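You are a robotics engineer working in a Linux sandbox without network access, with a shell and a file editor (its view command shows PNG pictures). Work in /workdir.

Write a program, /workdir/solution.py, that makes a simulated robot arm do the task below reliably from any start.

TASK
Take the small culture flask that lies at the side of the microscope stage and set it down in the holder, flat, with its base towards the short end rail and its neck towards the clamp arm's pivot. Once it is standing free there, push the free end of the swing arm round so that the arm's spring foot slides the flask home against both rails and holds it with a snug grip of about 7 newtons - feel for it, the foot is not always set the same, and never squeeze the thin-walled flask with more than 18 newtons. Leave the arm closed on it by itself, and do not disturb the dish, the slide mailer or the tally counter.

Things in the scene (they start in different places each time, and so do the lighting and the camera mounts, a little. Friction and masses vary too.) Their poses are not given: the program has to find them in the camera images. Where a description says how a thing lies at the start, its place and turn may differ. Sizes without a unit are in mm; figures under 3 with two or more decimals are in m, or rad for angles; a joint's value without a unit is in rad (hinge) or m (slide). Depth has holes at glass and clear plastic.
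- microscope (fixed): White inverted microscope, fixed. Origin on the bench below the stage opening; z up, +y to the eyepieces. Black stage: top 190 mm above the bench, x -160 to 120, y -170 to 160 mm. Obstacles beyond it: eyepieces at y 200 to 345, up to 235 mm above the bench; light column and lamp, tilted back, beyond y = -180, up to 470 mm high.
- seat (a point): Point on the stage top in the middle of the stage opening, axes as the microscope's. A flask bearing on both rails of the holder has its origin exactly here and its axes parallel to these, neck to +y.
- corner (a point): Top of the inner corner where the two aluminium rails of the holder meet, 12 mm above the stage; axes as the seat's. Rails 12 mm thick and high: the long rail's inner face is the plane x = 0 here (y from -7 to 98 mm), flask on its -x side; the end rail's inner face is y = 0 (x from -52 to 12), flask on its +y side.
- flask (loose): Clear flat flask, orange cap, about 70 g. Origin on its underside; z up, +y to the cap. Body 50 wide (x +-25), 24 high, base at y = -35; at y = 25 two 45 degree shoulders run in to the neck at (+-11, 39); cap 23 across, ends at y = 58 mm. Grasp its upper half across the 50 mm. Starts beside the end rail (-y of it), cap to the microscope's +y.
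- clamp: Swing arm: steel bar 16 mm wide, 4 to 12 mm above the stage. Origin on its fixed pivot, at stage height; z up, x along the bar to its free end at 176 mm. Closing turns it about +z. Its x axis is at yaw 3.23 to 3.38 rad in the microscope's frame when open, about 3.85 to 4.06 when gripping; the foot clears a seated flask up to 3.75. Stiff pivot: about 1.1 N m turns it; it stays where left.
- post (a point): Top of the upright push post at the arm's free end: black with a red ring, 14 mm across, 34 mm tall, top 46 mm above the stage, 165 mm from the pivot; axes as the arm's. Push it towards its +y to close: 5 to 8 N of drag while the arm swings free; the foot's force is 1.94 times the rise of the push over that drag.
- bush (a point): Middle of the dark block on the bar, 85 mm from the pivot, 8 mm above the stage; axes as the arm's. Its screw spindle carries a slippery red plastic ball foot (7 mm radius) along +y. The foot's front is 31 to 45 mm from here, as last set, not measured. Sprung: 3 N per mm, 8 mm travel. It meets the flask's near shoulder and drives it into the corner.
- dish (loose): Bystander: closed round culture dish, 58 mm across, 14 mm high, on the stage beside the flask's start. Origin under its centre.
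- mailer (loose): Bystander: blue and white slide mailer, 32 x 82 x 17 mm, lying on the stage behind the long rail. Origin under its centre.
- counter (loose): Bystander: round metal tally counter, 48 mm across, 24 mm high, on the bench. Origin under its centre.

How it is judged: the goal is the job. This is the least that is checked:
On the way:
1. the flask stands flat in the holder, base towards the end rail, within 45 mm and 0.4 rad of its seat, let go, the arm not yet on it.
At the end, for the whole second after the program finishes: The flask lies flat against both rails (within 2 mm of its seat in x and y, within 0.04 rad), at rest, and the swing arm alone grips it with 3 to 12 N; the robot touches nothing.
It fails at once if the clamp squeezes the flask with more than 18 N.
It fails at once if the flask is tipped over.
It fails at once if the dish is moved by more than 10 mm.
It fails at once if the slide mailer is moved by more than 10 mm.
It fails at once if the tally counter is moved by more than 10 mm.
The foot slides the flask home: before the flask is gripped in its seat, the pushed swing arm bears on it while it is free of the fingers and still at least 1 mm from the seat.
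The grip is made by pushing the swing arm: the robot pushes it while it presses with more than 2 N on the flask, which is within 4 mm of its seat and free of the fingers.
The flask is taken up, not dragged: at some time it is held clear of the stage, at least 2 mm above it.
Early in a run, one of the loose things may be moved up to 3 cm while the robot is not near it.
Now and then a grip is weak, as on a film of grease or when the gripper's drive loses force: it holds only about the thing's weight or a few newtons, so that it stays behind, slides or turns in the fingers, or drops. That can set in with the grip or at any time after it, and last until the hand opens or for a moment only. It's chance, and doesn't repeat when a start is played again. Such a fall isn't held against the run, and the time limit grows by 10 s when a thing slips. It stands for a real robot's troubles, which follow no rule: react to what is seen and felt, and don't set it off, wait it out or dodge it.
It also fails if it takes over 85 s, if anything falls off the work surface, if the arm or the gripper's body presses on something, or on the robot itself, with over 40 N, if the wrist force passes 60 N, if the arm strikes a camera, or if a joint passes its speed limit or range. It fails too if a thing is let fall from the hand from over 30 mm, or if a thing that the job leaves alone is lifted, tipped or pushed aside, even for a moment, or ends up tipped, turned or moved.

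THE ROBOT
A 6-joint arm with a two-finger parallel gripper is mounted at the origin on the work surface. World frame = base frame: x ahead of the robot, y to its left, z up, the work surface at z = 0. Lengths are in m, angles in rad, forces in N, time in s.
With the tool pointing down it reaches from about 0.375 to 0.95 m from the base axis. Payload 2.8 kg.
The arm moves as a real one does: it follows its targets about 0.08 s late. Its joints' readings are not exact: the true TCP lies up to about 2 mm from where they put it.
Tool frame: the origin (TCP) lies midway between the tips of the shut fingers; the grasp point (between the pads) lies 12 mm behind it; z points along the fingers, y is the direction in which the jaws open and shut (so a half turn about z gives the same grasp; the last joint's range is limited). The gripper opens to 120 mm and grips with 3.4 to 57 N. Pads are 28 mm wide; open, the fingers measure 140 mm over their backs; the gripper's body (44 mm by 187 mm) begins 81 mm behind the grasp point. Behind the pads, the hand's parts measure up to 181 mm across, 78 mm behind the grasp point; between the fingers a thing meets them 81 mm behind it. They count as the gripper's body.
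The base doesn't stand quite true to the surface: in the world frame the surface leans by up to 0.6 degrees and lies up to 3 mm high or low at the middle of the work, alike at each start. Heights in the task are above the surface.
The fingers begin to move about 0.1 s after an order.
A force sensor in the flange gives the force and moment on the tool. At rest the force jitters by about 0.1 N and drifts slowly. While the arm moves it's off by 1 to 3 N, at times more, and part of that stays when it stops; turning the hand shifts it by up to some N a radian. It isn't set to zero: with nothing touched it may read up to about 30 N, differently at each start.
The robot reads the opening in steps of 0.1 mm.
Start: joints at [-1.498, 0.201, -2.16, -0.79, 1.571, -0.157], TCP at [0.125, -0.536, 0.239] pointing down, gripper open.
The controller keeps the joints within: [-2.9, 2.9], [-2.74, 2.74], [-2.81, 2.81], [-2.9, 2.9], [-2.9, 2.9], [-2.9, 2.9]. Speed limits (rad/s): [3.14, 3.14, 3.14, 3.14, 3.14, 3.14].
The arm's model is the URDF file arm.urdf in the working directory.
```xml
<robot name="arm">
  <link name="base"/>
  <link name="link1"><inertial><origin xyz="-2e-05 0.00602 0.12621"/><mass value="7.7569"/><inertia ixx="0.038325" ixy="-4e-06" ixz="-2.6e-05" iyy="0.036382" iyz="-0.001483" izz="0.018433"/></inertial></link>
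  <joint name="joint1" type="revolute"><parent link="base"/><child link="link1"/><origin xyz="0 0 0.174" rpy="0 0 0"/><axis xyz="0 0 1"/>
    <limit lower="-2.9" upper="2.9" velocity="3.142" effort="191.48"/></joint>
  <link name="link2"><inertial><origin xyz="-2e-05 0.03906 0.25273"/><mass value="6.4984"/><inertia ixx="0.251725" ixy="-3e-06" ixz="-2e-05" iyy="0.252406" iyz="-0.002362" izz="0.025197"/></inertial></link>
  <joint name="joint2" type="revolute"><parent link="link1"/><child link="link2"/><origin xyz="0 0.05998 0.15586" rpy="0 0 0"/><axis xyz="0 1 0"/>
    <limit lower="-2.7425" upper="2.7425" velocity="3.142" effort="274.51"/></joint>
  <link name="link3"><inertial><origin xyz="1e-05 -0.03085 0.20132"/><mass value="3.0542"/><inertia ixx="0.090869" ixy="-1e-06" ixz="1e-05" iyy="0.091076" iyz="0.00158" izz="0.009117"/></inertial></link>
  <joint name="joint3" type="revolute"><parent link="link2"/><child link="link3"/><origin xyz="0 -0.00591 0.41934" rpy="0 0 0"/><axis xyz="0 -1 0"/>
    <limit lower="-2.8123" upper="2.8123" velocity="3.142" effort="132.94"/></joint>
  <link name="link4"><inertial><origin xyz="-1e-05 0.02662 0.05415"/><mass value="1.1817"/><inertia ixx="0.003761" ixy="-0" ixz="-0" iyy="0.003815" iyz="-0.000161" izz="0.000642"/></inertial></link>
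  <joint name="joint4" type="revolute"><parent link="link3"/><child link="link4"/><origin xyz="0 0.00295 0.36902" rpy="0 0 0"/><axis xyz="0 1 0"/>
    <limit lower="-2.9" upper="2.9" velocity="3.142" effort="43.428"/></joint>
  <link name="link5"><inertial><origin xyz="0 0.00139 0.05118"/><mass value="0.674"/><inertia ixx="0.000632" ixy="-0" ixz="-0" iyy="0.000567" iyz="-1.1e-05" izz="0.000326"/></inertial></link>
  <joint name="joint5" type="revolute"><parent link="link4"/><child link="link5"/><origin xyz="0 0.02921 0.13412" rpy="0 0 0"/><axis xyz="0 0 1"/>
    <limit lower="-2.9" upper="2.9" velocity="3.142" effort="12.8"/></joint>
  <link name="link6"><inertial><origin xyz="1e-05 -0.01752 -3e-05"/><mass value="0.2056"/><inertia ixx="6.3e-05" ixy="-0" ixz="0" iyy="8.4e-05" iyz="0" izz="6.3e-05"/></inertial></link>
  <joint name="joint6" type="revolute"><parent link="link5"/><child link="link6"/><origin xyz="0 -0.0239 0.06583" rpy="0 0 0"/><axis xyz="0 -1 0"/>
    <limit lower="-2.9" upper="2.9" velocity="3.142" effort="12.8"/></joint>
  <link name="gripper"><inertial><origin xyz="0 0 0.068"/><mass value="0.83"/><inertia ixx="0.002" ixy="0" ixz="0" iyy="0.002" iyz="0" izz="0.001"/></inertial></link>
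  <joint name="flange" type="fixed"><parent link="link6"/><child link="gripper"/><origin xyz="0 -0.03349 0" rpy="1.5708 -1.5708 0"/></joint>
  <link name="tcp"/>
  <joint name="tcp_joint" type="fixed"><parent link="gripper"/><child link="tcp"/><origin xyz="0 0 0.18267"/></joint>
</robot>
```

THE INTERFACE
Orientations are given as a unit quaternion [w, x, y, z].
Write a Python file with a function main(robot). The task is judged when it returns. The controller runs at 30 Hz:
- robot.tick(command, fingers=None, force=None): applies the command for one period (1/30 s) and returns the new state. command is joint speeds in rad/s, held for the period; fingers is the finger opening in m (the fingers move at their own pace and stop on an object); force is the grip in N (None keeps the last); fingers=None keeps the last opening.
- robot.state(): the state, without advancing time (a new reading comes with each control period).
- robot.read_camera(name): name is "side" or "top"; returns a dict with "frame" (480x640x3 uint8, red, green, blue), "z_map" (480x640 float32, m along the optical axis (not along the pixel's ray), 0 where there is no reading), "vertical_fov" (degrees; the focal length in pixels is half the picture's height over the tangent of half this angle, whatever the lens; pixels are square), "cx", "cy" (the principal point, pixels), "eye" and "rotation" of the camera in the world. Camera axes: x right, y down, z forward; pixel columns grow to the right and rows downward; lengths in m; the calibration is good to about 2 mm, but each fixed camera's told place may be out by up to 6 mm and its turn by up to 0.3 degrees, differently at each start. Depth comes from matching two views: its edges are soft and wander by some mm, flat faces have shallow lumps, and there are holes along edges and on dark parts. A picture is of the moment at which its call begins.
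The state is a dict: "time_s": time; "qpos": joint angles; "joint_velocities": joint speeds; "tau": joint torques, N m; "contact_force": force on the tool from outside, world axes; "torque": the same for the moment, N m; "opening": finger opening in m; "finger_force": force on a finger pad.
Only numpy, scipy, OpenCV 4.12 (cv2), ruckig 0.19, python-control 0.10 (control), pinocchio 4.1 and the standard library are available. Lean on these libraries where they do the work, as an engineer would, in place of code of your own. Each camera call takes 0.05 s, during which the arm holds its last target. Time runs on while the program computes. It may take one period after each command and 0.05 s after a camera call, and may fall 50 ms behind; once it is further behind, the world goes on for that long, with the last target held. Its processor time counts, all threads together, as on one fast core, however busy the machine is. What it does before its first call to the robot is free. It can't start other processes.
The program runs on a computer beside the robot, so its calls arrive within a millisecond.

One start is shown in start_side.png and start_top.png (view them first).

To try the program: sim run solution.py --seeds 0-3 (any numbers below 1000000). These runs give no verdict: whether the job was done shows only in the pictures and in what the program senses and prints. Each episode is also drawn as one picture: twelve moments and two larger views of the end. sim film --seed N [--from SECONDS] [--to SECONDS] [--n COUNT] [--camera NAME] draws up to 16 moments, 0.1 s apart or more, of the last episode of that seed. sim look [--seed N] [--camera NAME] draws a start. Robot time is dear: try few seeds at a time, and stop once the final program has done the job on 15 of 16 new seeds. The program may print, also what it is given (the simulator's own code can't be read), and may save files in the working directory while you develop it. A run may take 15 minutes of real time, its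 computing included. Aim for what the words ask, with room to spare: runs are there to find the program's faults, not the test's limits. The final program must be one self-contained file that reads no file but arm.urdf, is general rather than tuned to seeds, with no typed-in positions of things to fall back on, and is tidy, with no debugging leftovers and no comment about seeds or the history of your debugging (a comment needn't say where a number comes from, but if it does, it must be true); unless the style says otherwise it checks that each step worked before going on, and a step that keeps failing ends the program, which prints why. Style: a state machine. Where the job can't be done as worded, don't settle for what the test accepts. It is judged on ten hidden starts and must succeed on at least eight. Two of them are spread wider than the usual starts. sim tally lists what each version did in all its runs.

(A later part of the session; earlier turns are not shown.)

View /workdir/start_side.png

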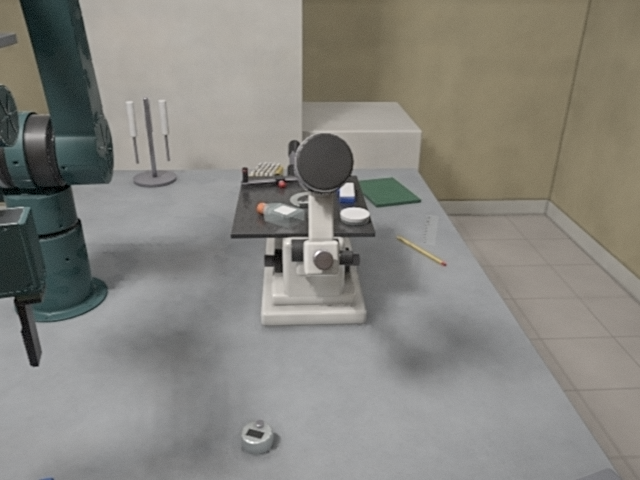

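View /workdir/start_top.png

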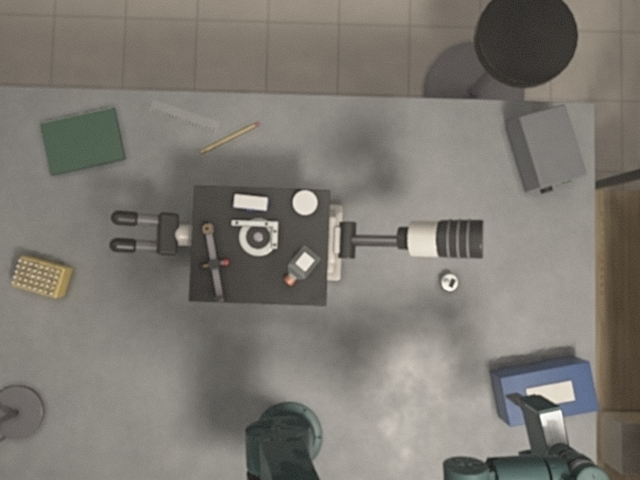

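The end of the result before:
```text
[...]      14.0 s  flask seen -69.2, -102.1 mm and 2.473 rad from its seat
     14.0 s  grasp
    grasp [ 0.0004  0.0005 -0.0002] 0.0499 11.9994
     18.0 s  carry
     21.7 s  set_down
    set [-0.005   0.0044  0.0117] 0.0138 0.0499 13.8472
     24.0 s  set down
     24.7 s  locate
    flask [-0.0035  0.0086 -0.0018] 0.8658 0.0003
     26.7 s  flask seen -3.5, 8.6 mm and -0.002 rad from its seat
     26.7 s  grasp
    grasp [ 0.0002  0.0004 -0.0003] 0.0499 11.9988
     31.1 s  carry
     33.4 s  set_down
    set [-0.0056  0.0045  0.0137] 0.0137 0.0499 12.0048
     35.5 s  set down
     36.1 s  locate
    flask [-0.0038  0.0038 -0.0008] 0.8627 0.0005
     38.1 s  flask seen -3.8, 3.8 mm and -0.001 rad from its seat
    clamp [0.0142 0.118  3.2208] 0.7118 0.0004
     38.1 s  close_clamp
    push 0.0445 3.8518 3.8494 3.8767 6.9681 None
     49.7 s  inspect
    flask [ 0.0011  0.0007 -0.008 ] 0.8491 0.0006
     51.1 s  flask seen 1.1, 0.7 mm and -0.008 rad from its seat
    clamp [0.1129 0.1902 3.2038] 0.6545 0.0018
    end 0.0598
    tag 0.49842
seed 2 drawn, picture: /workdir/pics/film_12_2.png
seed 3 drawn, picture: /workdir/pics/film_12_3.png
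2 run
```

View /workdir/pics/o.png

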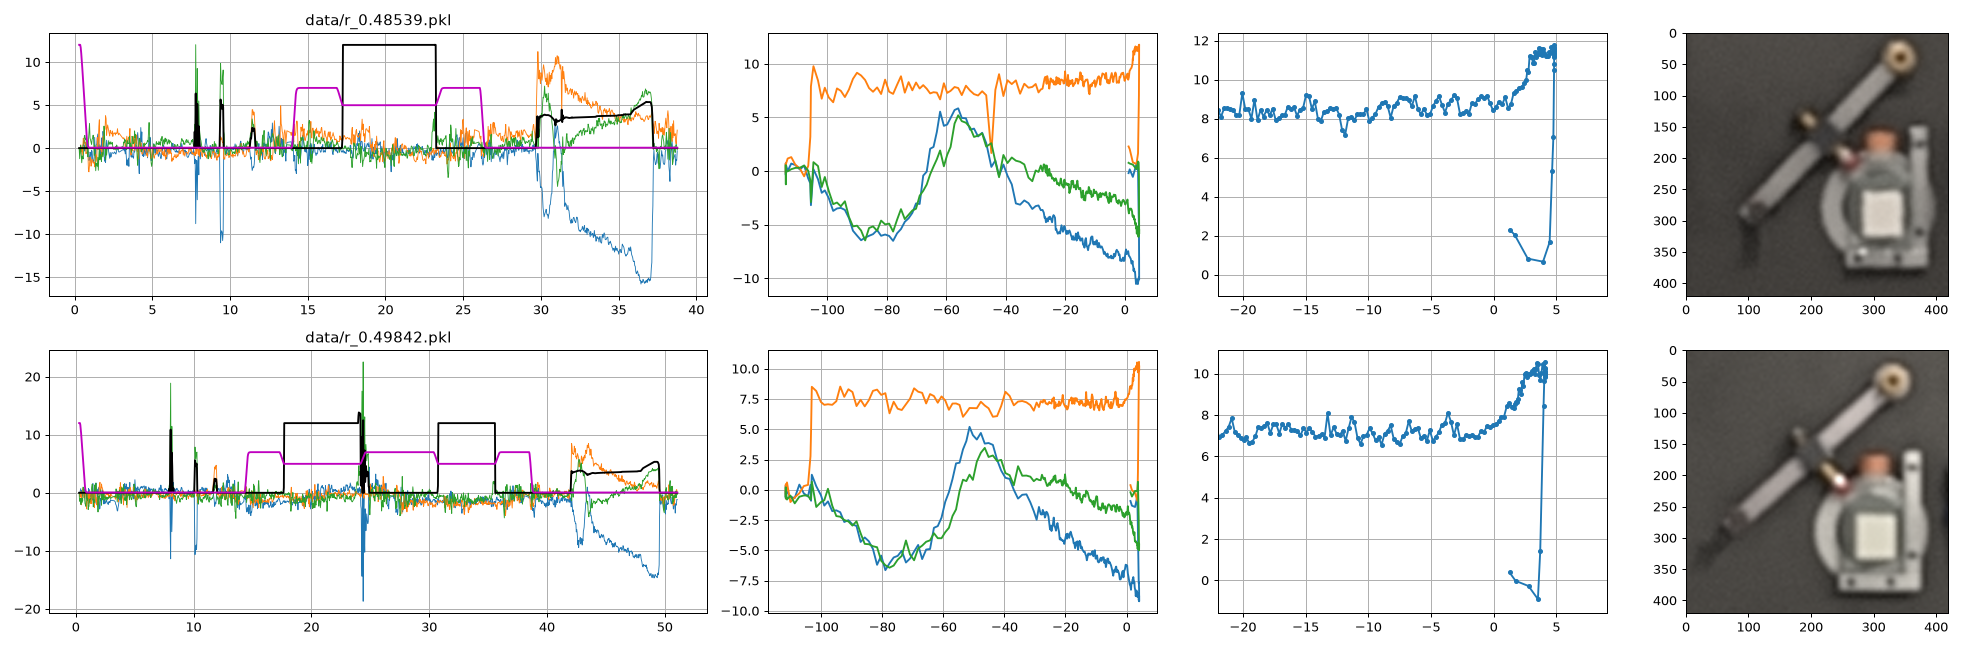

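```bash
cd /workdir; cat > dev/t2.py <<'E'
import sol,pickle;from sol import *
from v import load
import matplotlib; matplotlib.use('Agg'); import matplotlib.pyplot as plt
sol.DBG=lambda *a:0;np.set_printoptions(suppress=True,precision=2)
for i in range(8):
    v=View(load(i)['top'][:3]);s=find_stage(v);g=v.colour.mean(2)
    ring=outline(circle(.046,48),0,.002,range(9,29));inner=outline(circle(.028,48),0,.002,range(7,42))
    rails=np.vstack([outline(corners(LONG_RAIL),.012,.002,(1,2)),outline(corners(END_RAIL),.012,.002,(0,3)),outline(corners([.025,.037,.043,.063]),.012,.002,(3,))])
    print(i,((s[:2]-v.eye[:2])*1e3).round(),*[fit_edges(v,s,np.zeros(3),f,(.003,.003))[0]*1e3 for f in([(v.light,rails,1)],[(v.light,ring,1),(-v.light,inner,1),(v.light,rails,.1)],[(v.light,ring,1),(-v.light,inner,1),(v.light,rails,1)])])
m=pin.buildModelFromUrdf('arm.urdf');d=m.createData()
def fk(q): pin.framesForwardKinematics(m,d,q);return d.oMf[m.getFrameId('tcp')].translation.copy()
f,A=plt.subplots(2,4,figsize=(22,10))
for a,fn,T in zip(A,('0.48539','0.49842'),([(7.4,10),(22,24.2),(33,37.5)],[(7.6,10.6),(23,25.2),(45.5,50)])):
    L,C=pickle.load(open(f'data/r_{fn}.pkl','rb'));g=lambda k:np.array([l[k] for l in L]);t=g('time_s');fr=L[-1]['frame']
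    P=to_local(fr,np.array([fk(l['qpos']) for l in L]))
    for x,(t0,t1) in zip(a,T):
        k=(t>t0)&(t<t1);F=g('contact_force')[k];x.plot(t[k],F-F[0]);x.plot(t[k],P[k,2]*1e3,'r');x.plot(t[k],g('target')[k,2]*1e3,'r:');x.plot(t[k],g('finger_force')[k],'k');x.grid()
    a[3].plot(np.linalg.norm(P[k]-P[k][0],axis=1)*1e3,2*g('finger_force')[k],'.');a[3].set_ylim(6,12);a[3].grid()
plt.tight_layout();plt.savefig('pics/o.png',dpi=90)
E
python3 dev/t2.py
```

View /workdir/pics/o.png

```text
0 [109. 150.] [-0.33  0.31  4.15] [-0.03  0.36  6.68] [-0.26  0.26  4.83]
1 [193. 140.] [-0.45  0.36  3.7 ] [-0.41  0.15  8.38] [-0.44  0.26  4.11]
2 [160. -15.] [0.63 0.43 3.51] [1.05 1.09 5.35] [0.76 0.78 2.46]
3 [155.  64.] [0.3  0.33 5.16] [ 1.48  0.14 13.26] [ 0.79  0.19 10.58]
4 [158.  69.] [-0.13  0.09  0.12] [ 0.27 -1.1   4.49] [ 0.06 -0.5   2.55]
5 [76. 47.] [-0.41  0.35  0.08] [0.6  0.56 8.23] [-0.08  0.3   4.2 ]
6 [115. -52.] [-0.63  0.12  1.33] [-0.47 -0.72  3.7 ] [-0.54 -0.24  1.38]
7 [153. 113.] [ 0.79  0.63 -0.85] [ 1.51 -0.55 11.22] [ 1.2  -0.01  5.81]
```

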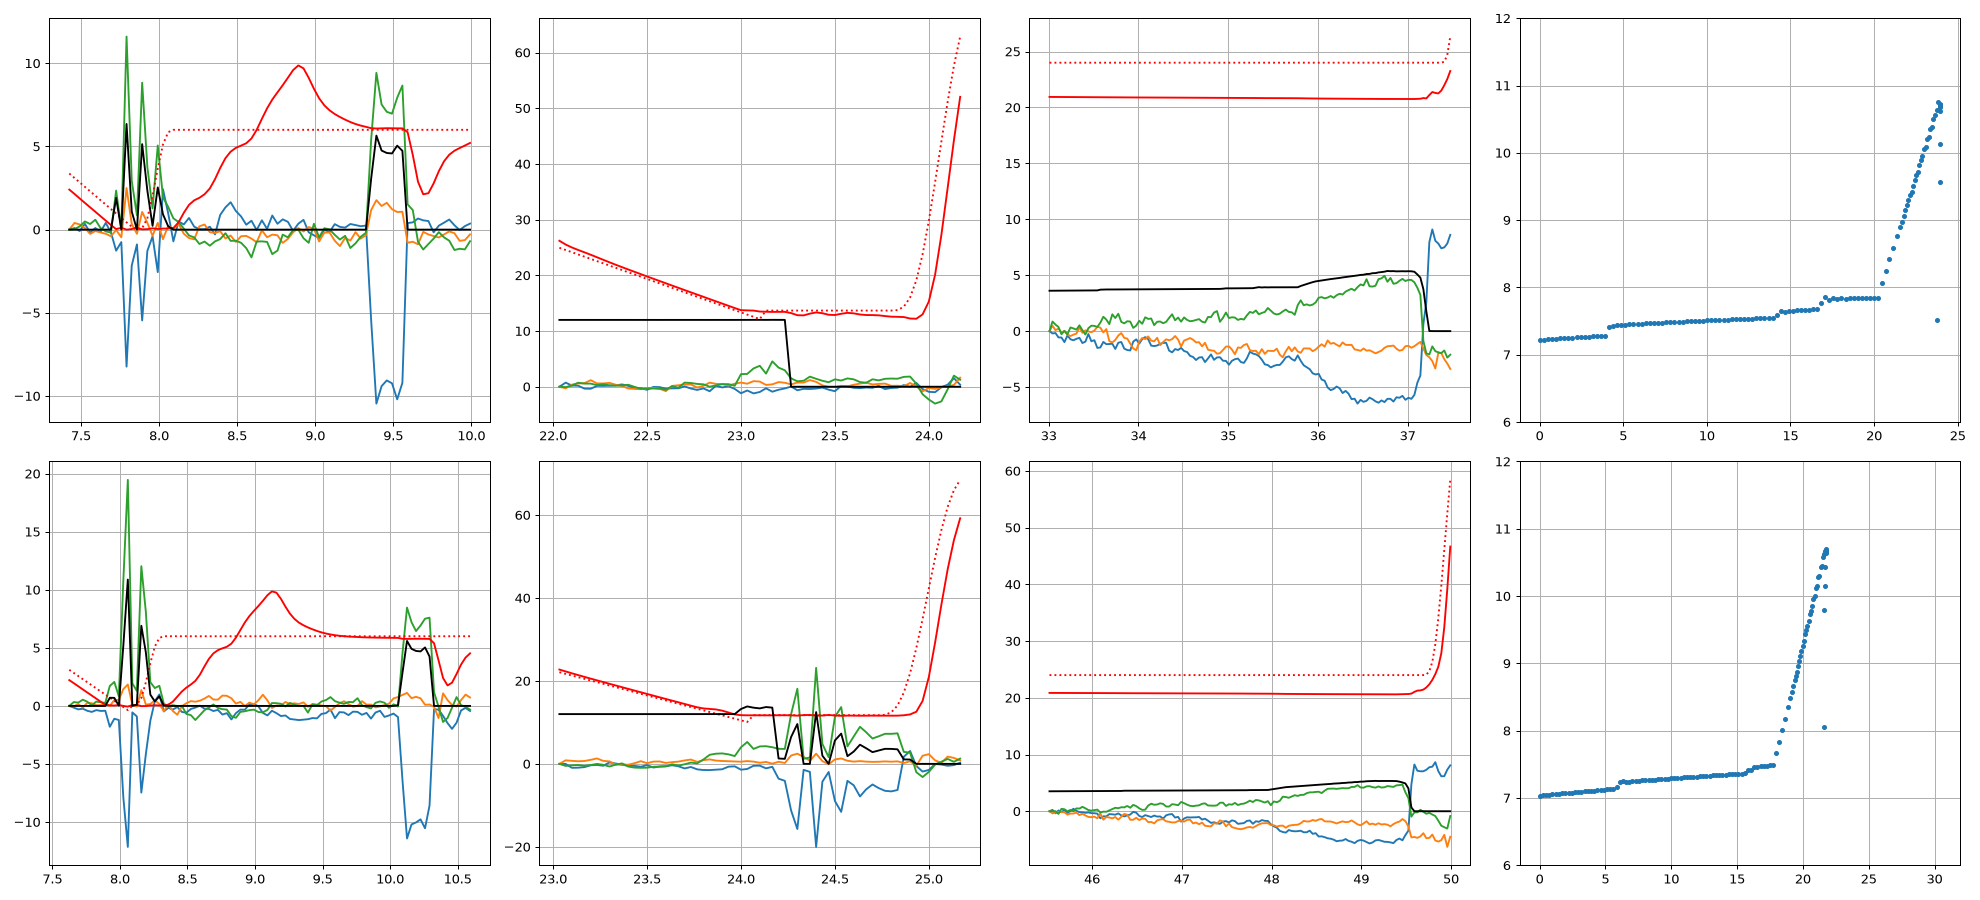

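```bash
cd /workdir; python3 - <<'E'
import re
s=open('dev/sol.py').read()
def R(a,b):
    global s
    assert s.count(a)==1,(a,s.count(a)); s=s.replace(a,b)
def B(a,b,new):
    global s
    i=s.index(a);j=s.index(b,i);s=s[:i]+new+s[j:]
s=re.sub(r'\n *DBG\(.*','',s)
R("OPEN_WIDTH = 70 * MM","OPEN_WIDTH, RELEASE_WIDTH = 70 * MM, 61 * MM")
R("GRASP_HEIGHT = 14","GRASP_HEIGHT = 15");R("LANE_X = -85","LANE_X = -88");R("[-6, 4]","[-7, 4]")
R("MAX_TRIES = 4\n","MAX_TRIES = 5\nLATEST_RESTART = 50.0            # after this, reopening the clamp would overrun the time limit\n")
R("POST_RADIUS = 7 * MM\n","POST_RADIUS = 7 * MM\nOPEN_YAW, SHUT_YAW = 3.23, 4.06\n")
# vision
R('''    Each layer is (plan view, [(polygon, shade), ...]); the pattern's surround is shade 0.
    """
''','''    Each layer is (plan view, [(polygon, shade), ...]); the pattern's surround is shade 0.
    """
    # Faint noise keeps the correlation defined where a view is blank.
    noise = np.random.default_rng(0).normal(0, 0.01, layers[0][0].shape).astype(np.float32)
    layers = [(plan + noise, parts) for plan, parts in layers]
''')
R('''features; also returns the median miss."""''','''features."""''')
R("    return pose, np.median(np.abs(motion @ step - offsets))","    return pose")
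s=s.replace("pose, miss = fit_edges","pose = fit_edges")
R('''does not fit the picture")
    return stage
''','''does not fit the picture")

    # Centre the frame on the holder itself.
    edges = np.vstack([outline(circle(RING_RADII[1], 48), 0, 2 * MM, range(9, 29)),
                       outline(corners(LONG_RAIL), RAIL_HEIGHT, 2 * MM, (1, 2)),
                       outline(corners(END_RAIL), RAIL_HEIGHT, 2 * MM, (0, 3))])
    opening = outline(circle(RING_RADII[0], 48), 0, 2 * MM, range(7, 42))
    shift = fit_edges(view, stage, np.zeros(3), [(view.light, edges, 1), (-view.light, opening, 1)])
    return stage + [*turn(shift[:2], stage[2]), 0, 0]
''')
R("gives the exact place and turn","gives the place and turn")
R('''"""The flask's pose, from''','''"""The flask's pose, or None, from''')
B("def find_clamp","def find_foot",'''def find_clamp(view, stage):
    """The pose of the open swing arm, from its brightness and its height over the stage."""
    hub = (circle(HUB_RADIUS), 1)
    bright = [(corners(part), 1) for part in BAR_PARTS] + [hub]
    raised = [(corners([0, POST_ARM, *BAR_PARTS[0, 2:]]), 1), hub]
    x, y = View.plan_grid()
    on_stage = (x > STAGE[0]) & (x < STAGE[1]) & (y > STAGE[2]) & (y < STAGE[3])
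    grey = view.plan(view.grey, stage, BAR_HEIGHT)
    grey = (grey - np.median(grey[on_stage])) * on_stage
    heights = (view.cloud()[..., 2] * (view.depth > 0)).astype(np.float32)
    heights = view.plan(heights, stage, BAR_HEIGHT)
    heights = np.clip((heights - np.median(heights[on_stage])) / HUB_HEIGHT, 0, 1) * on_stage
    pose, score = match_shape([(grey, bright), (heights, raised)],
                              OPEN_YAW + np.arange(-0.2, 0.45, 0.025))
    if score < 0.35:
        raise StepFailed("the swing arm was not recognised")
    return fit_bar(view, stage, pose)


def track_clamp(view, stage, clamp):
    """The swing arm's present pose about its known pivot."""
    yaws = np.arange(OPEN_YAW - 0.2, SHUT_YAW + 0.2, 0.005)
    sides = np.vstack([outline(corners(part), BAR_HEIGHT, 2 * MM, (0, 2)) for part in BAR_PARTS])

    def shade(offset):
        points = sides[:, :3] + offset * sides[:, 3:]
        turned = [to_parent([*clamp[:2], yaw], points) for yaw in yaws]
        return view.sample(view.grey, to_parent(stage, turned)).mean(axis=1)

    yaw = yaws[np.argmax(shade(-3 * MM) - shade(3 * MM))]
    x, y = to_parent(fit_bar(view, stage, np.array([*clamp[:2], yaw])), [BUSH_ARM, 0]) - clamp[:2]
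    return np.array([*clamp[:2], np.arctan2(y, x) % (2 * np.pi)])


def fit_bar(view, stage, pose):
    edges = np.vstack([outline(corners(BAR_PARTS[0]), BAR_HEIGHT, 2 * MM, (0, 1, 2)),
                       outline(corners(BAR_PARTS[1]), BAR_HEIGHT, 2 * MM, (0, 2, 3))])
    return fit_edges(view, stage, pose, [(view.grey, edges, 1)])


''')
R("        self.light = self.colour.mean(axis=2) ** 2.2\n","        self.grey = self.colour.mean(axis=2)\n        self.light = self.grey ** 2.2\n")
R("view.plan(view.colour.mean(axis=2), rough","view.plan(view.grey, rough")
R('''    def plan(self, image''','''    @classmethod
    def plan_grid(cls):
        steps = np.arange(-cls.HALF, cls.HALF + 1) * cls.CELL
        return np.meshgrid(steps, steps)

    def plan(self, image''')
R("        y, x = np.mgrid[-self.HALF:self.HALF + 1, -self.HALF:self.HALF + 1] * self.CELL\n","        x, y = self.plan_grid()\n")
# motion
B("    def feel(","        touch = self.position()",'''    def feel(self, change, speed):
        """Move until the fingers or the wrist feel something. Returns where the TCP was, or None."""
        change = np.asarray(change, float)
        direction = change / np.linalg.norm(change)
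        free = self.hold(0.3)
        pad = self.state["finger_force"]

        def touching():
            return self.state["finger_force"] > pad + 0.5 or (free - self.force()) @ direction > 5.0

        if not self.move(self.target + [*change, 0], speed, 0.2, until=touching):
            return None
''')
R('''def lower(self, z, speed, threshold=3.5):
        return self.feel([0, 0, z - self.target[2]], speed, threshold)''','''def lower(self, z, speed):
        return self.feel([0, 0, z - self.target[2]], speed)''')
R('''def move_z(self, z, **options):
        return self.move([*self.target[:2], z, self.target[3]], **options)''','''def move_z(self, z):
        self.move([*self.target[:2], z, self.target[3]])''')
R('''        self.stage = find_stage(self.look())
''','''        view = self.look()
        self.stage = find_stage(view)
        self.clamp = find_clamp(view, self.stage)
        self.foot = find_foot(view, self.stage, self.clamp)
''')
R("[[0, -5], [0, 15], [0, 35], [0, 50]]","[[-3, -3], [-3, 15], [-3, 35], [-3, 50]]")
R("0.03, 5.0)","0.03)");R("0.02, 5.0)","0.02)");R("15 * MM, 0.012)","18 * MM, 0.012)");R("15 * MM, 0.014)","18 * MM, 0.014)")
R('''        self.clamp = find_clamp(view, self.stage)
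        self.foot = find_foot(view, self.stage, self.clamp)
        return self.close_clamp''','''        self.clamp = track_clamp(view, self.stage, self.clamp)
        return self.close_clamp''')
B("    def set_down(","    # ---- parts of",'''    def set_down(self):
        touch = self.arm.lower(self.grasp_height - 0.7 * MM, 0.014)
        if touch is not None and touch[2] > self.grasp_height + 8 * MM and self.holding():
            return self.put_aside
        return self.let_go("set down in the holder")

    def put_aside(self):
        """The flask has shifted in the fingers and may be on a rail: put it on the open stage."""
        arm = self.arm
        arm.move_z(self.grasp_height + LIFT)
        arm.move([LANE_X, SET_DOWN[1], *arm.target[2:]], 0.2, 0.6)
        arm.lower(self.grasp_height - 0.7 * MM, 0.014)
        return self.let_go("put down for a fresh grasp")

    def close_clamp(self):
        """Push the post round with the back of a finger until the spring's force is felt.

        The camera only says where to slow down; the rise of the push says where to stop.
        """
        arm = self.arm
        angle, place_at = self.stand_by_post(+1)
        if place_at is None:
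            return self.locate
        expected = seating_angle(self.clamp, self.foot)
        candidates = expected + np.arange(-17, 17, 0.1) * MM / POST_ARM
        free = arm.hold(0.3)
        angles, pushes, speed, self.grip = [], [], 0.0, 0.0
        while self.grip < CLAMP_FORCE - foot_force(speed * arm.LAG / POST_ARM):
            remaining = (expected - angle) * POST_ARM
            wanted = 0.035 if remaining > 30 * MM else 0.008 if self.grip < 2.0 else 0.003
            speed += np.clip(wanted - speed, -0.1 * DT, 0.1 * DT)
            angle += speed * DT / POST_ARM
            arm.step(place_at(angle))
            reached = self.pushed_angle()
            if turn(free - arm.force(), -reached)[1] > 16.0 or remaining < -16 * MM:
                self.say("the swing arm is blocked, or its foot has missed the flask")
                break
            if remaining < 20 * MM:
                angles.append(reached)
                pushes.append(2 * arm.state["finger_force"])    # it reads half the push on shut fingers
                self.grip = foot_force(reached - felt_seating_angle(angles, pushes, candidates))
        arm.hold(0.1)
        self.clamp[2] = self.pushed_angle()
        self.say(f"the foot is felt to grip with {self.grip:.1f} N")
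        DBG("push", self.foot, "knee-exp mm", (felt_seating_angle(angles, pushes, candidates)-expected)*165, self.pushed_angle(), "rise grip", 1.94*(2*arm.state["finger_force"]-np.median(pushes)), self.robot.L[-1].update(clamp=self.clamp, free=free, expected=expected))
        arm.move(place_at(angle - 10 * MM / POST_ARM), speed=0.04)
        return self.inspect

    def inspect(self):
        """With the hand away, is the flask home, and has the arm stayed where it was left?"""
        view = self.look_at_flask()
        left_at, self.clamp = self.clamp[2], track_clamp(view, self.stage, self.clamp)
        DBG("end", self.clamp, self.clamp[2] - left_at)
        if np.abs(self.flask[:2]).max() > 2 * MM or abs(self.flask[2]) > 0.04:
            fault = "the flask is not against both rails"
        elif abs(self.grip - CLAMP_FORCE) > 2.5 or abs(self.clamp[2] - left_at) > 0.02:
            fault = "the swing arm's grip is not right"
        else:
            self.say("done: the flask is in its seat and the swing arm holds it")
            return None
        if self.arm.state["time_s"] > LATEST_RESTART:
            raise StepFailed(f"{fault}, and there is no time to start again")
        self.say(fault)
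        return self.open_clamp

    def open_clamp(self):
        start, place_at = self.stand_by_post(-1)
        if place_at is None:
            return self.inspect
        end = OPEN_YAW + 0.1
        for share in (1 - np.cos(np.linspace(0, np.pi, round(2.5 / DT)))) / 2:
            self.arm.step(place_at(start + share * (end - start)))
        self.arm.move(place_at(end + 10 * MM / POST_ARM), speed=0.04)
        self.clamp = track_clamp(self.look_at_flask(), self.stage, self.clamp)
        return self.grasp if self.clamp[2] < end + 0.1 else self.open_clamp

''')
R("self.arm.set_fingers(OPEN_WIDTH)","self.arm.set_fingers(max(RELEASE_WIDTH, self.arm.state[\"opening\"] + 8 * MM))")
R('''        Returns the arm yaw that the hand stands at, and the hand's place as a function of that yaw.
''','''        Returns the arm yaw that the hand stands at, and the hand's place as a function of
        that yaw; the function is None if the way down was blocked.
''')
R('''0.04, 7.0) is not None:
            raise StepFailed("the way down beside the post is blocked")''','''0.035) is not None:
            self.say("the way down beside the post is blocked")
            return start, None''')
R("leads back to locate.\n","leads back to locate, and a failed inspection\n    through open_clamp back to grasp.\n")
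open('dev/sol.py','w').write(s)
E
cat > dev/mk.sh <<'E'
cd /workdir; cat dev/sol.py dev/log.py > dev/x.py; grep -v '^ *DBG(' dev/sol.py > solution.py
E
sh dev/mk.sh; cd dev; python3 - <<'E'
from sol import *
from v import load
import pickle
for i in range(8):
    v=View(load(i)['top'][:3]);s=find_stage(v);c=find_clamp(v,s);print(c.round(4),track_clamp(v,s,c)[2]-c[2],find_flask(v,s).round(4))
for t in ('0.48539','0.49842'):
    L,C=pickle.load(open(f'../data/r_{t}.pkl','rb'));v=View(C[:3]);s=find_stage(v);c=find_clamp(v,s);v=View(C[-3:]);print(track_clamp(v,s,c),find_flask(v,s))
E
```

```text
[0.0146 0.1181 3.2299] -0.00020028908453451066 [-0.0995 -0.0967 -0.863 ]
[0.0151 0.1181 3.3386] 5.523849571043016e-05 [-0.0791 -0.096  -1.4217]
[0.0143 0.1179 3.2669] 9.535305043995024e-05 [-0.0313 -0.1244  1.4714]
[0.0135 0.1177 3.2208] -0.00016770927137299552 [-0.0701 -0.1023  2.4737]
[0.0153 0.1186 3.3309] -0.00010232843324153862 [-0.0882 -0.0225  1.5307]
[0.0144 0.1181 3.3057] 0.00020320817411256797 [-0.0927 -0.0188  0.934 ]
[0.016  0.1188 3.3196] 5.766623900571588e-05 [-0.0332 -0.1061 -1.8446]
[0.0131 0.1187 3.2633] -0.00032134069869549364 [-0.0333 -0.1111  0.962 ]
[0.01428999 0.11790769 3.94706812] [ 0.00027866 -0.00042337  0.00358539]
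[0.01346685 0.1177458  3.87112465] [ 0.000108    0.00045144 -0.00762489]
```

```bash
cd /workdir; sed -i "s/a\[2\].set_xlim/a[2].plot(s,[2*l['finger_force'] for l in S],'k.');a[2].set_xlim/" dev/pl1.py; sim run dev/x.py --seeds 4-7 | grep -vE ' s  (locate|survey|touch_holder|carry|set_down|inspect)$'; python3 dev/pl1.py 4
```

View /workdir/pics/o.png

```text
seed 4: ran (40.24 s, 0.49 s of it while the program computed)
  peaks (forces smoothed over 0.04 s; joint_speed as a share of its limit): {'wrist_N': 11.61, 'joint_speed': 0.73}
  printed:
      2.7 s  flask seen -88.2, -22.5 mm and 1.532 rad from its seat
     14.4 s  flask seen -88.3, -22.4 mm and 1.529 rad from its seat
     14.4 s  grasp
     23.1 s  set down in the holder
     25.6 s  flask seen -7.7, 7.2 mm and 0.006 rad from its seat
     25.6 s  close_clamp
     36.7 s  the foot is felt to grip with 6.6 N
    push 0.045 knee-exp mm 2.1 3.8828 rise grip 6.6196 None
     38.6 s  flask seen 0.5, 0.4 mm and 0.016 rad from its seat
    end [0.0153 0.1186 3.8741] -0.0087
     38.6 s  done: the flask is in its seat and the swing arm holds it
    tag 0.47500
seed 5: ran (40.83 s, 0.45 s of it while the program computed)
  peaks (forces smoothed over 0.04 s; joint_speed as a share of its limit): {'wrist_N': 15.81, 'joint_speed': 0.83}
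  printed:
      2.6 s  flask seen -92.7, -18.9 mm and 0.934 rad from its seat
     14.0 s  flask seen -92.7, -18.9 mm and 0.936 rad from its seat
     14.0 s  grasp
     22.7 s  set down in the holder
     25.2 s  flask seen -9.1, 4.8 mm and 0.004 rad from its seat
     25.2 s  close_clamp
     37.1 s  the foot is felt to grip with 6.6 N
    push 0.0353 knee-exp mm 1.9 3.9973 rise grip 6.4138 None
     39.3 s  flask seen 0.8, -0.3 mm and 0.012 rad from its seat
    end [0.0144 0.1181 3.9881] -0.0092
     39.3 s  done: the flask is in its seat and the swing arm holds it
    tag 0.48384
seed 6: ran (40.74 s, 0.53 s of it while the program computed)
  peaks (forces smoothed over 0.04 s; joint_speed as a share of its limit): {'wrist_N': 15.01, 'joint_speed': 0.62}
  printed:
      2.9 s  flask seen -33.2, -106.0 mm and -1.842 rad from its seat
     14.3 s  flask seen -33.1, -106.0 mm and -1.840 rad from its seat
     14.3 s  grasp
     23.7 s  set down in the holder
     26.2 s  flask seen -6.9, 4.5 mm and 0.018 rad from its seat
     26.2 s  close_clamp
     37.3 s  the foot is felt to grip with 6.6 N
    push 0.0336 knee-exp mm 2.9 4.016 rise grip 6.5263 None
     39.2 s  flask seen 0.9, 0.2 mm and 0.004 rad from its seat
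    end [0.016  0.1188 4.0051] -0.0108
     39.2 s  done: the flask is in its seat and the swing arm holds it
    tag 0.51102
seed 7: ran (41.05 s, 0.43 s of it while the program computed)
  peaks (forces smoothed over 0.04 s; joint_speed as a share of its limit): {'wrist_N': 13.56, 'joint_speed': 0.77}
  printed:
      2.8 s  flask seen -33.2, -111.1 mm and 0.963 rad from its seat
     14.1 s  flask seen -33.2, -111.1 mm and 0.961 rad from its seat
     14.1 s  grasp
     23.1 s  set down in the holder
     25.6 s  flask seen -7.2, 6.0 mm and -0.015 rad from its seat
     25.6 s  close_clamp
     37.5 s  the foot is felt to grip with 6.6 N
    push 0.0336 knee-exp mm -0.4 4.0202 rise grip 6.5275 None
     39.5 s  flask seen 0.3, 0.3 mm and -0.018 rad from its seat
    end [0.0131 0.1187 4.0211] 0.0009
     39.5 s  done: the flask is in its seat and the swing arm holds it
    tag 0.47065
seed 4 drawn, picture: /workdir/pics/film_16_4.png
seed 5 drawn, picture: /workdir/pics/film_16_5.png
seed 6 drawn, picture: /workdir/pics/film_16_6.png
seed 7 drawn, picture: /workdir/pics/film_16_7.png
4 run
```

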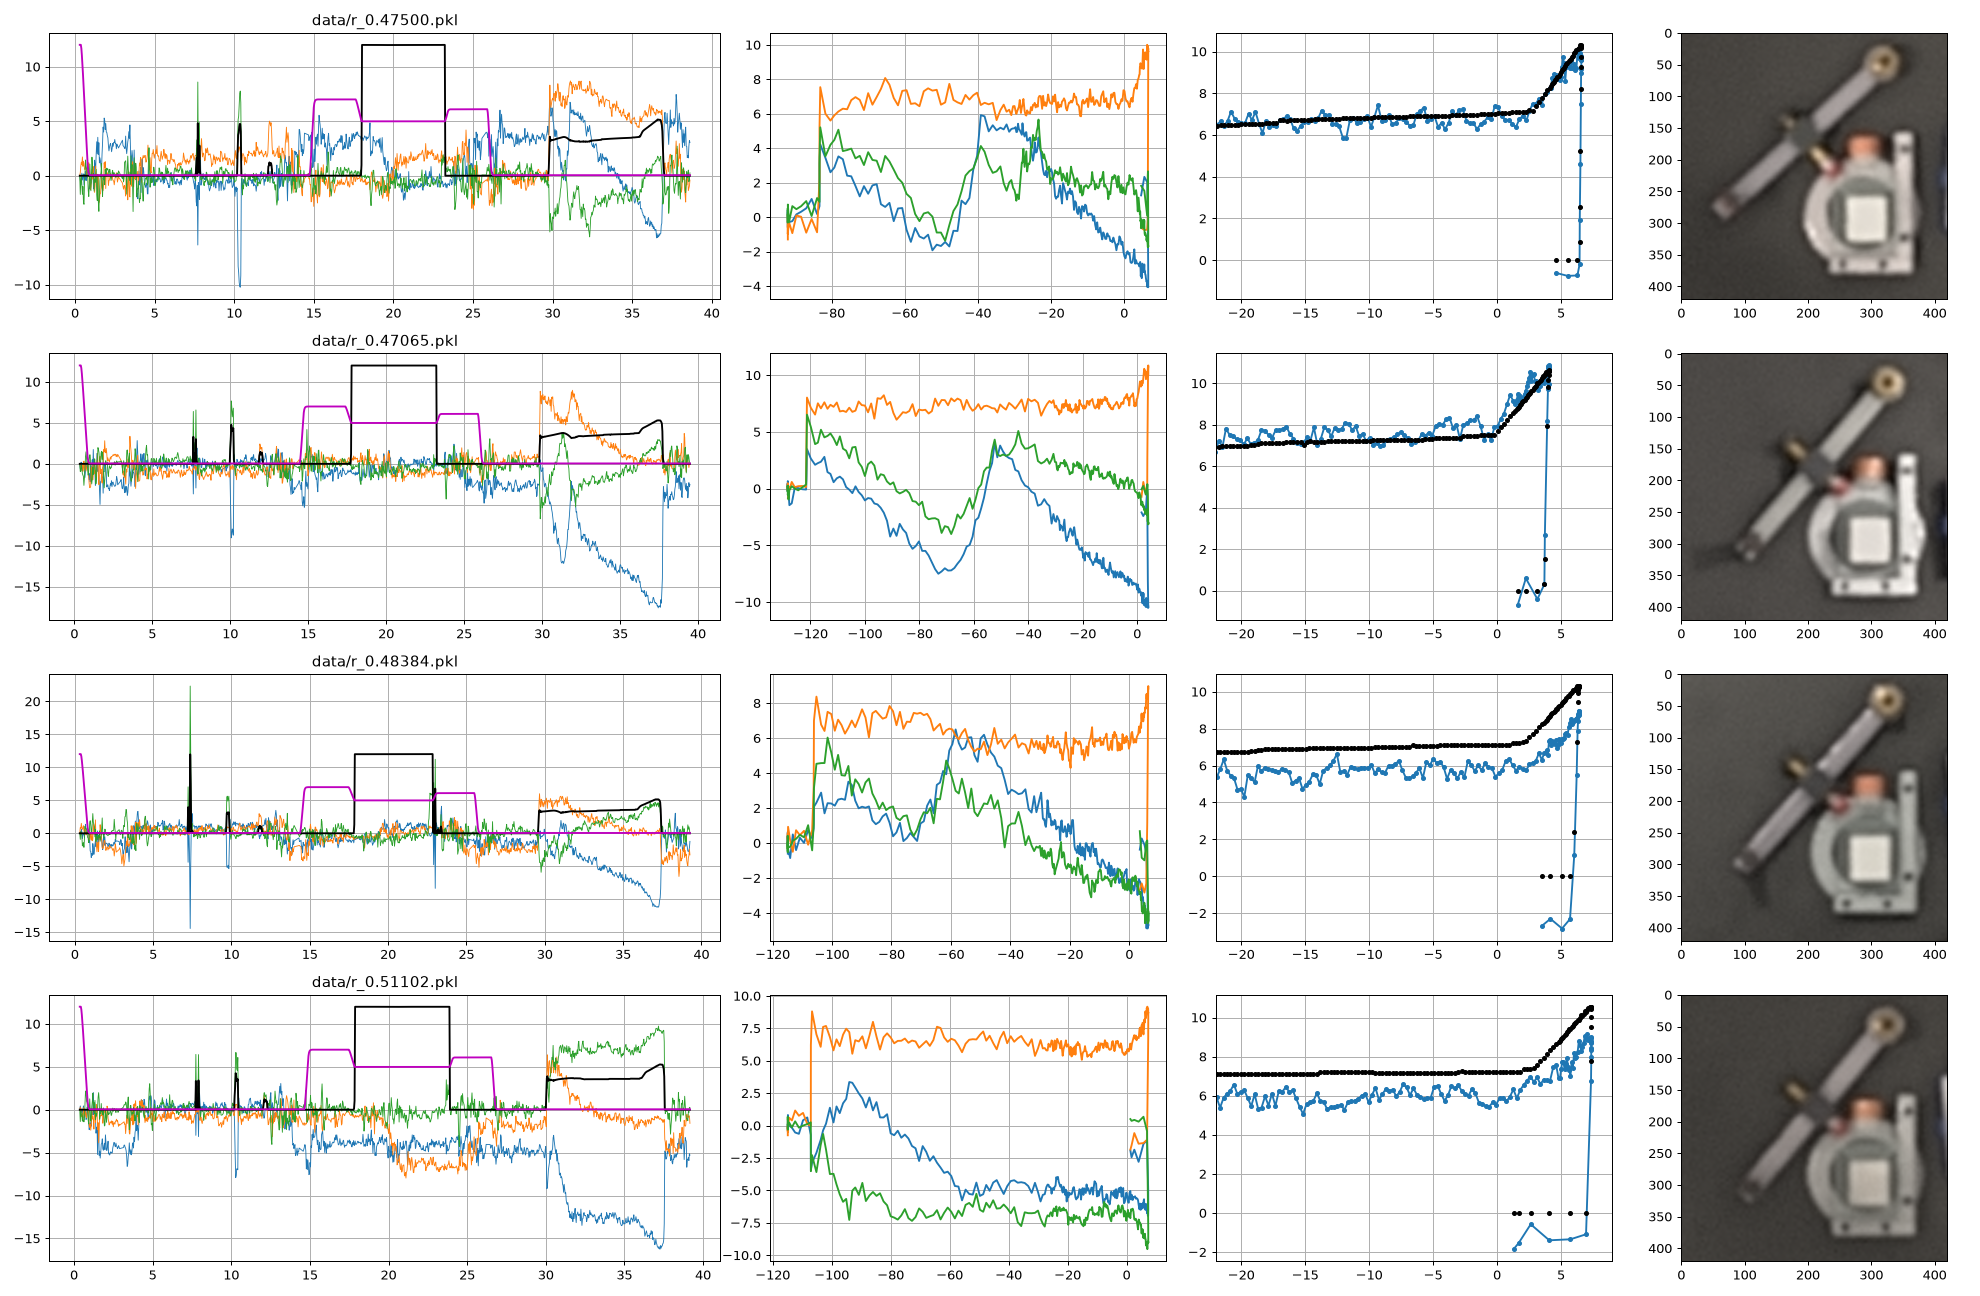

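```bash
cd /workdir; python3 - <<'E'
import sys,pickle;sys.path.insert(0,'dev');from sol import *
np.set_printoptions(suppress=True,precision=1)
m=pin.buildModelFromUrdf('arm.urdf');d=m.createData()
def fk(q): pin.framesForwardKinematics(m,d,q);return d.oMf[m.getFrameId('tcp')].translation.copy()
L,C=pickle.load(open('data/r_0.48384.pkl','rb'))
for l in L[::2]:
    t=l['time_s']
    if 17.4<t<18.1 or 22<t<23.6: print(round(t,2),to_local(l['frame'],fk(l['qpos']))*1e3,l['target'][:3]*1e3,l['contact_force']-L[0]['contact_force'],round(l['finger_force'],1))
s=open('dev/sol.py').read()
def R(a,b):
    global s
    assert s.count(a)==1,(a,s.count(a)); s=s.replace(a,b)
R(" - foot_force(speed * arm.LAG / POST_ARM)","");R("    LAG = 0.1\n","")
R("        self.clamp[2] = self.pushed_angle()\n","")
R('''        left_at, self.clamp = self.clamp[2], track_clamp(view, self.stage, self.clamp)
        DBG("end", self.clamp, self.clamp[2] - left_at)
''','''        self.clamp = track_clamp(view, self.stage, self.clamp)
        seen_grip = foot_force(self.clamp[2] - seating_angle(self.clamp, self.foot))
        self.say(f"the swing arm's angle in the picture stands for roughly {seen_grip:.1f} N")
''')
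R("abs(self.clamp[2] - left_at) > 0.02","abs(seen_grip - CLAMP_FORCE) > 5.0")
R("has the arm stayed where it was left?","has the swing arm stayed closed on it?")
open('dev/sol.py','w').write(s)
E
sh dev/mk.sh
cat > dev/inj.py <<'E'

_g,_c,_ins=Job.grasp,Job.carry,Job.inspect
_n=Counter()
def _mode(s): return {'0.49133':0,'0.47393':1}.get('%.5f'%s.robot.C[0]['eye'][0],2)
def grasp(s):
    _n['g']+=1
    if _mode(s)==0 and _n['g']==1: s.flask[:2]=to_parent(s.flask,[.025,0])
    if _mode(s)==0 and _n['g']==2: s.flask[:2]=to_parent(s.flask,[0,.02])
    return _g(s)
def carry(s):
    _n['c']+=1
    if _mode(s)==1 and _n['c']==1:
        a=s.arm;a.move_z(s.grasp_height+LIFT);a.move([-.01,-.055,a.target[2],a.target[3]+.3],.2,.6);return s.let_go('INJECTED drop on the rail')
    return _c(s)
def inspect(s):
    _n['i']+=1
    if _mode(s)==2 and _n['i']==1: s.grip=0
    return _ins(s)
Job.grasp,Job.carry,Job.inspect=grasp,carry,inspect
E
cat dev/x.py dev/inj.py > dev/y.py; sim run dev/y.py --seeds 0-2 | grep -vE ' s  (locate|survey|touch_holder|carry|set_down|inspect)$'; python3 dev/pl1.py 3
```

View /workdir/pics/o.png

```text
17.41 [-93.3 -18.6  13.6] [-92.7 -18.9  15. ] [-1.  -0.4  0.3] 0.0
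17.48 [-93.2 -18.6  13.7] [-92.7 -18.9  15. ] [-1.2 -0.4  0. ] 0.0
17.54 [-93.3 -18.6  13.7] [-92.7 -18.9  15. ] [-1.1 -0.4 -0.3] 0.0
17.61 [-93.2 -18.6  13.7] [-92.7 -18.9  15. ] [-1.1 -0.5 -0.2] 0.0
17.68 [-93.3 -18.6  13.7] [-92.7 -18.9  15. ] [-1.3 -0.6 -0.6] 0.0
17.74 [-93.2 -18.6  13.7] [-92.7 -18.9  15. ] [-1.1 -0.7 -0.4] 0.0
17.81 [-93.3 -18.6  13.7] [-92.7 -18.9  15. ] [-1.4 -1.  -0.3] 0.0
17.88 [-93.3 -18.6  13.7] [-92.7 -18.9  15. ] [-0.9 -0.8 -0.6] 12.0
17.94 [-93.3 -18.6  13.7] [-92.7 -18.9  15. ] [-0.9 -0.7 -0.7] 12.0
18.01 [-93.3 -18.6  13.7] [-92.7 -18.9  15. ] [-0.8 -0.7 -0.5] 12.0
18.07 [-93.3 -18.6  13.7] [-92.7 -18.9  15. ] [-0.8 -0.7 -0.8] 12.0
22.01 [-7.3  4.5 21.1] [-7.   4.  21.7] [ 1.3 -0.1 -0.3] 12.0
22.07 [-7.4  4.5 20. ] [-7.   4.  20.8] [ 1.5  0.4 -0.2] 12.0
22.14 [-7.4  4.5 19.1] [-7.   4.  19.8] [ 0.8  1.1 -0.6] 12.0
22.21 [-7.5  4.5 18.1] [-7.   4.  18.9] [ 1.5  0.6 -0.6] 12.0
22.27 [-7.5  4.5 17.1] [-7.  4. 18.] [ 1.1  1.1 -0.1] 12.0
22.34 [-7.5  4.5 16.2] [-7.  4. 17.] [ 0.7  0.5 -0.2] 12.0
22.41 [-7.5  4.5 15.2] [-7.   4.  16.1] [1.4 0.4 0.2] 12.0
22.48 [-7.5  4.5 14.3] [-7.   4.  15.2] [ 0.5  0.2 -0.3] 12.0
22.54 [-7.5  4.5 13.4] [-7.   4.  14.2] [ 0.7  0.1 -0.4] 12.0
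22.61 [-7.   4.4 13.1] [-7.   4.  13.4] [-0.   1.1  2.2] 12.0
22.68 [-6.4  4.3 13.1] [-7.  4. 13.] [-0.4  1.1  6.1] 12.0
22.74 [-6.3  4.3 13.1] [-7.   4.  13.1] [-0.3  0.8  5.8] 12.0
22.81 [-6.3  4.3 13.1] [-7.   4.  13.1] [0.2 1.  5.8] 12.0
22.88 [-6.7  4.5 12.5] [-7.   4.  13.1] [0.9 0.5 0.2] 0.2
22.94 [-7.3  4.5 12.1] [-7.   4.  13.1] [ 0.3 -0.  -0.2] 0.0
23.01 [-7.4  4.5 11.9] [-7.   4.  13.1] [-8.3  2.4 11.2] 6.8
23.07 [-7.1  4.6 12.1] [-7.   4.  13.1] [ 1.6  0.4 -0.4] 0.0
23.14 [-7.3  4.5 12. ] [-7.   4.  13.1] [ 0.6 -0.1 -0.3] 0.0
23.21 [-7.4  4.5 11.9] [-7.   4.  13.1] [0.9 0.6 0.8] 0.6
23.27 [-7.4  4.5 11.9] [-7.   4.  13.2] [0.8 0.2 0.2] 0.4
23.34 [-7.4  4.5 12. ] [-7.   4.  15.4] [0.8 0.8 0.7] 0.0
23.41 [-9.3  4.4 12.2] [-7.   4.  23.2] [ 4.1 -0.1  1. ] 0.6
23.48 [-14.3   5.2  16.5] [-7.   4.  36.2] [-0.4  1.5 -2.7] 0.0
23.54 [-13.    4.7  31.3] [-7.   4.  50.7] [-0.6  1.2 -2.6] 0.0
seed 0: ran (57.01 s, 0.62 s of it while the program computed)
  peaks (forces smoothed over 0.04 s; joint_speed as a share of its limit): {'wrist_N': 16.17, 'joint_speed': 0.82}
  printed:
      2.7 s  flask seen -99.6, -96.7 mm and -0.863 rad from its seat
     13.8 s  flask seen -99.6, -96.7 mm and -0.863 rad from its seat
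     13.8 s  grasp
     16.6 s  the fingers met something on the way down
     18.3 s  flask seen -101.3, -96.7 mm and -0.858 rad from its seat
     18.3 s  grasp
     26.3 s  set down in the holder
     28.8 s  flask seen -7.5, -13.5 mm and 0.026 rad from its seat
     28.8 s  grasp
     37.7 s  set down in the holder
     40.2 s  flask seen -11.3, 1.8 mm and -0.017 rad from its seat
     40.2 s  close_clamp
     53.1 s  the foot is felt to grip with 7.1 N
    push 0.0328 knee-exp mm 1.1 4.0218 rise grip 6.923 None
     55.4 s  flask seen 0.8, 0.1 mm and 0.016 rad from its seat
     55.4 s  the swing arm's angle in the picture stands for roughly 7.1 N
     55.4 s  done: the flask is in its seat and the swing arm holds it
    tag 0.49133
seed 1: ran (48.98 s, 0.65 s of it while the program computed)
  peaks (forces smoothed over 0.04 s; joint_speed as a share of its limit): {'wrist_N': 13.32, 'joint_speed': 0.53}
  printed:
      3.4 s  flask seen -79.0, -96.0 mm and -1.419 rad from its seat
     15.8 s  flask seen -79.0, -96.0 mm and -1.424 rad from its seat
     15.8 s  grasp
     20.8 s  INJECTED drop on the rail
     22.8 s  flask seen -8.2, -66.6 mm and -1.251 rad from its seat
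     22.8 s  grasp
     32.0 s  set down in the holder
     34.5 s  flask seen -7.4, 3.2 mm and 0.027 rad from its seat
     34.5 s  close_clamp
     45.5 s  the foot is felt to grip with 7.1 N
    push 0.0352 knee-exp mm 1.6 3.993 rise grip 7.0442 None
     47.4 s  flask seen 0.8, -0.0 mm and 0.014 rad from its seat
     47.4 s  the swing arm's angle in the picture stands for roughly 7.3 N
     47.4 s  done: the flask is in its seat and the swing arm holds it
    tag 0.47393
seed 2: ran (72.73 s, 0.72 s of it while the program computed)
  peaks (forces smoothed over 0.04 s; joint_speed as a share of its limit): {'wrist_N': 12.03, 'joint_speed': 0.67}
  printed:
      2.9 s  flask seen -31.3, -124.4 mm and 1.470 rad from its seat
     13.9 s  flask seen -31.3, -124.4 mm and 1.469 rad from its seat
     13.9 s  grasp
     23.1 s  set down in the holder
     25.6 s  flask seen -7.6, 5.6 mm and 0.008 rad from its seat
     25.6 s  close_clamp
     37.3 s  the foot is felt to grip with 7.0 N
    push 0.0393 knee-exp mm 2.8 3.9564 rise grip 7.0884 None
     39.1 s  flask seen 0.3, -0.5 mm and 0.004 rad from its seat
     39.1 s  the swing arm's angle in the picture stands for roughly 10.0 N
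     39.1 s  the swing arm's grip is not right
     39.1 s  open_clamp
     46.6 s  flask seen 0.3, -0.5 mm and 0.003 rad from its seat
     46.6 s  grasp
     55.3 s  set down in the holder
     57.8 s  flask seen -7.5, 4.1 mm and 0.009 rad from its seat
     57.8 s  close_clamp
     69.3 s  the foot is felt to grip with 7.1 N
    push 0.0393 knee-exp mm 2.9 3.9575 rise grip 7.0381 None
     71.2 s  flask seen 0.3, -0.4 mm and 0.004 rad from its seat
     71.2 s  the swing arm's angle in the picture stands for roughly 9.8 N
     71.2 s  done: the flask is in its seat and the swing arm holds it
    tag 0.48539
seed 0 drawn, picture: /workdir/pics/film_19_0.png
seed 1 drawn, picture: /workdir/pics/film_19_1.png
seed 2 drawn, picture: /workdir/pics/film_19_2.png
3 run
```

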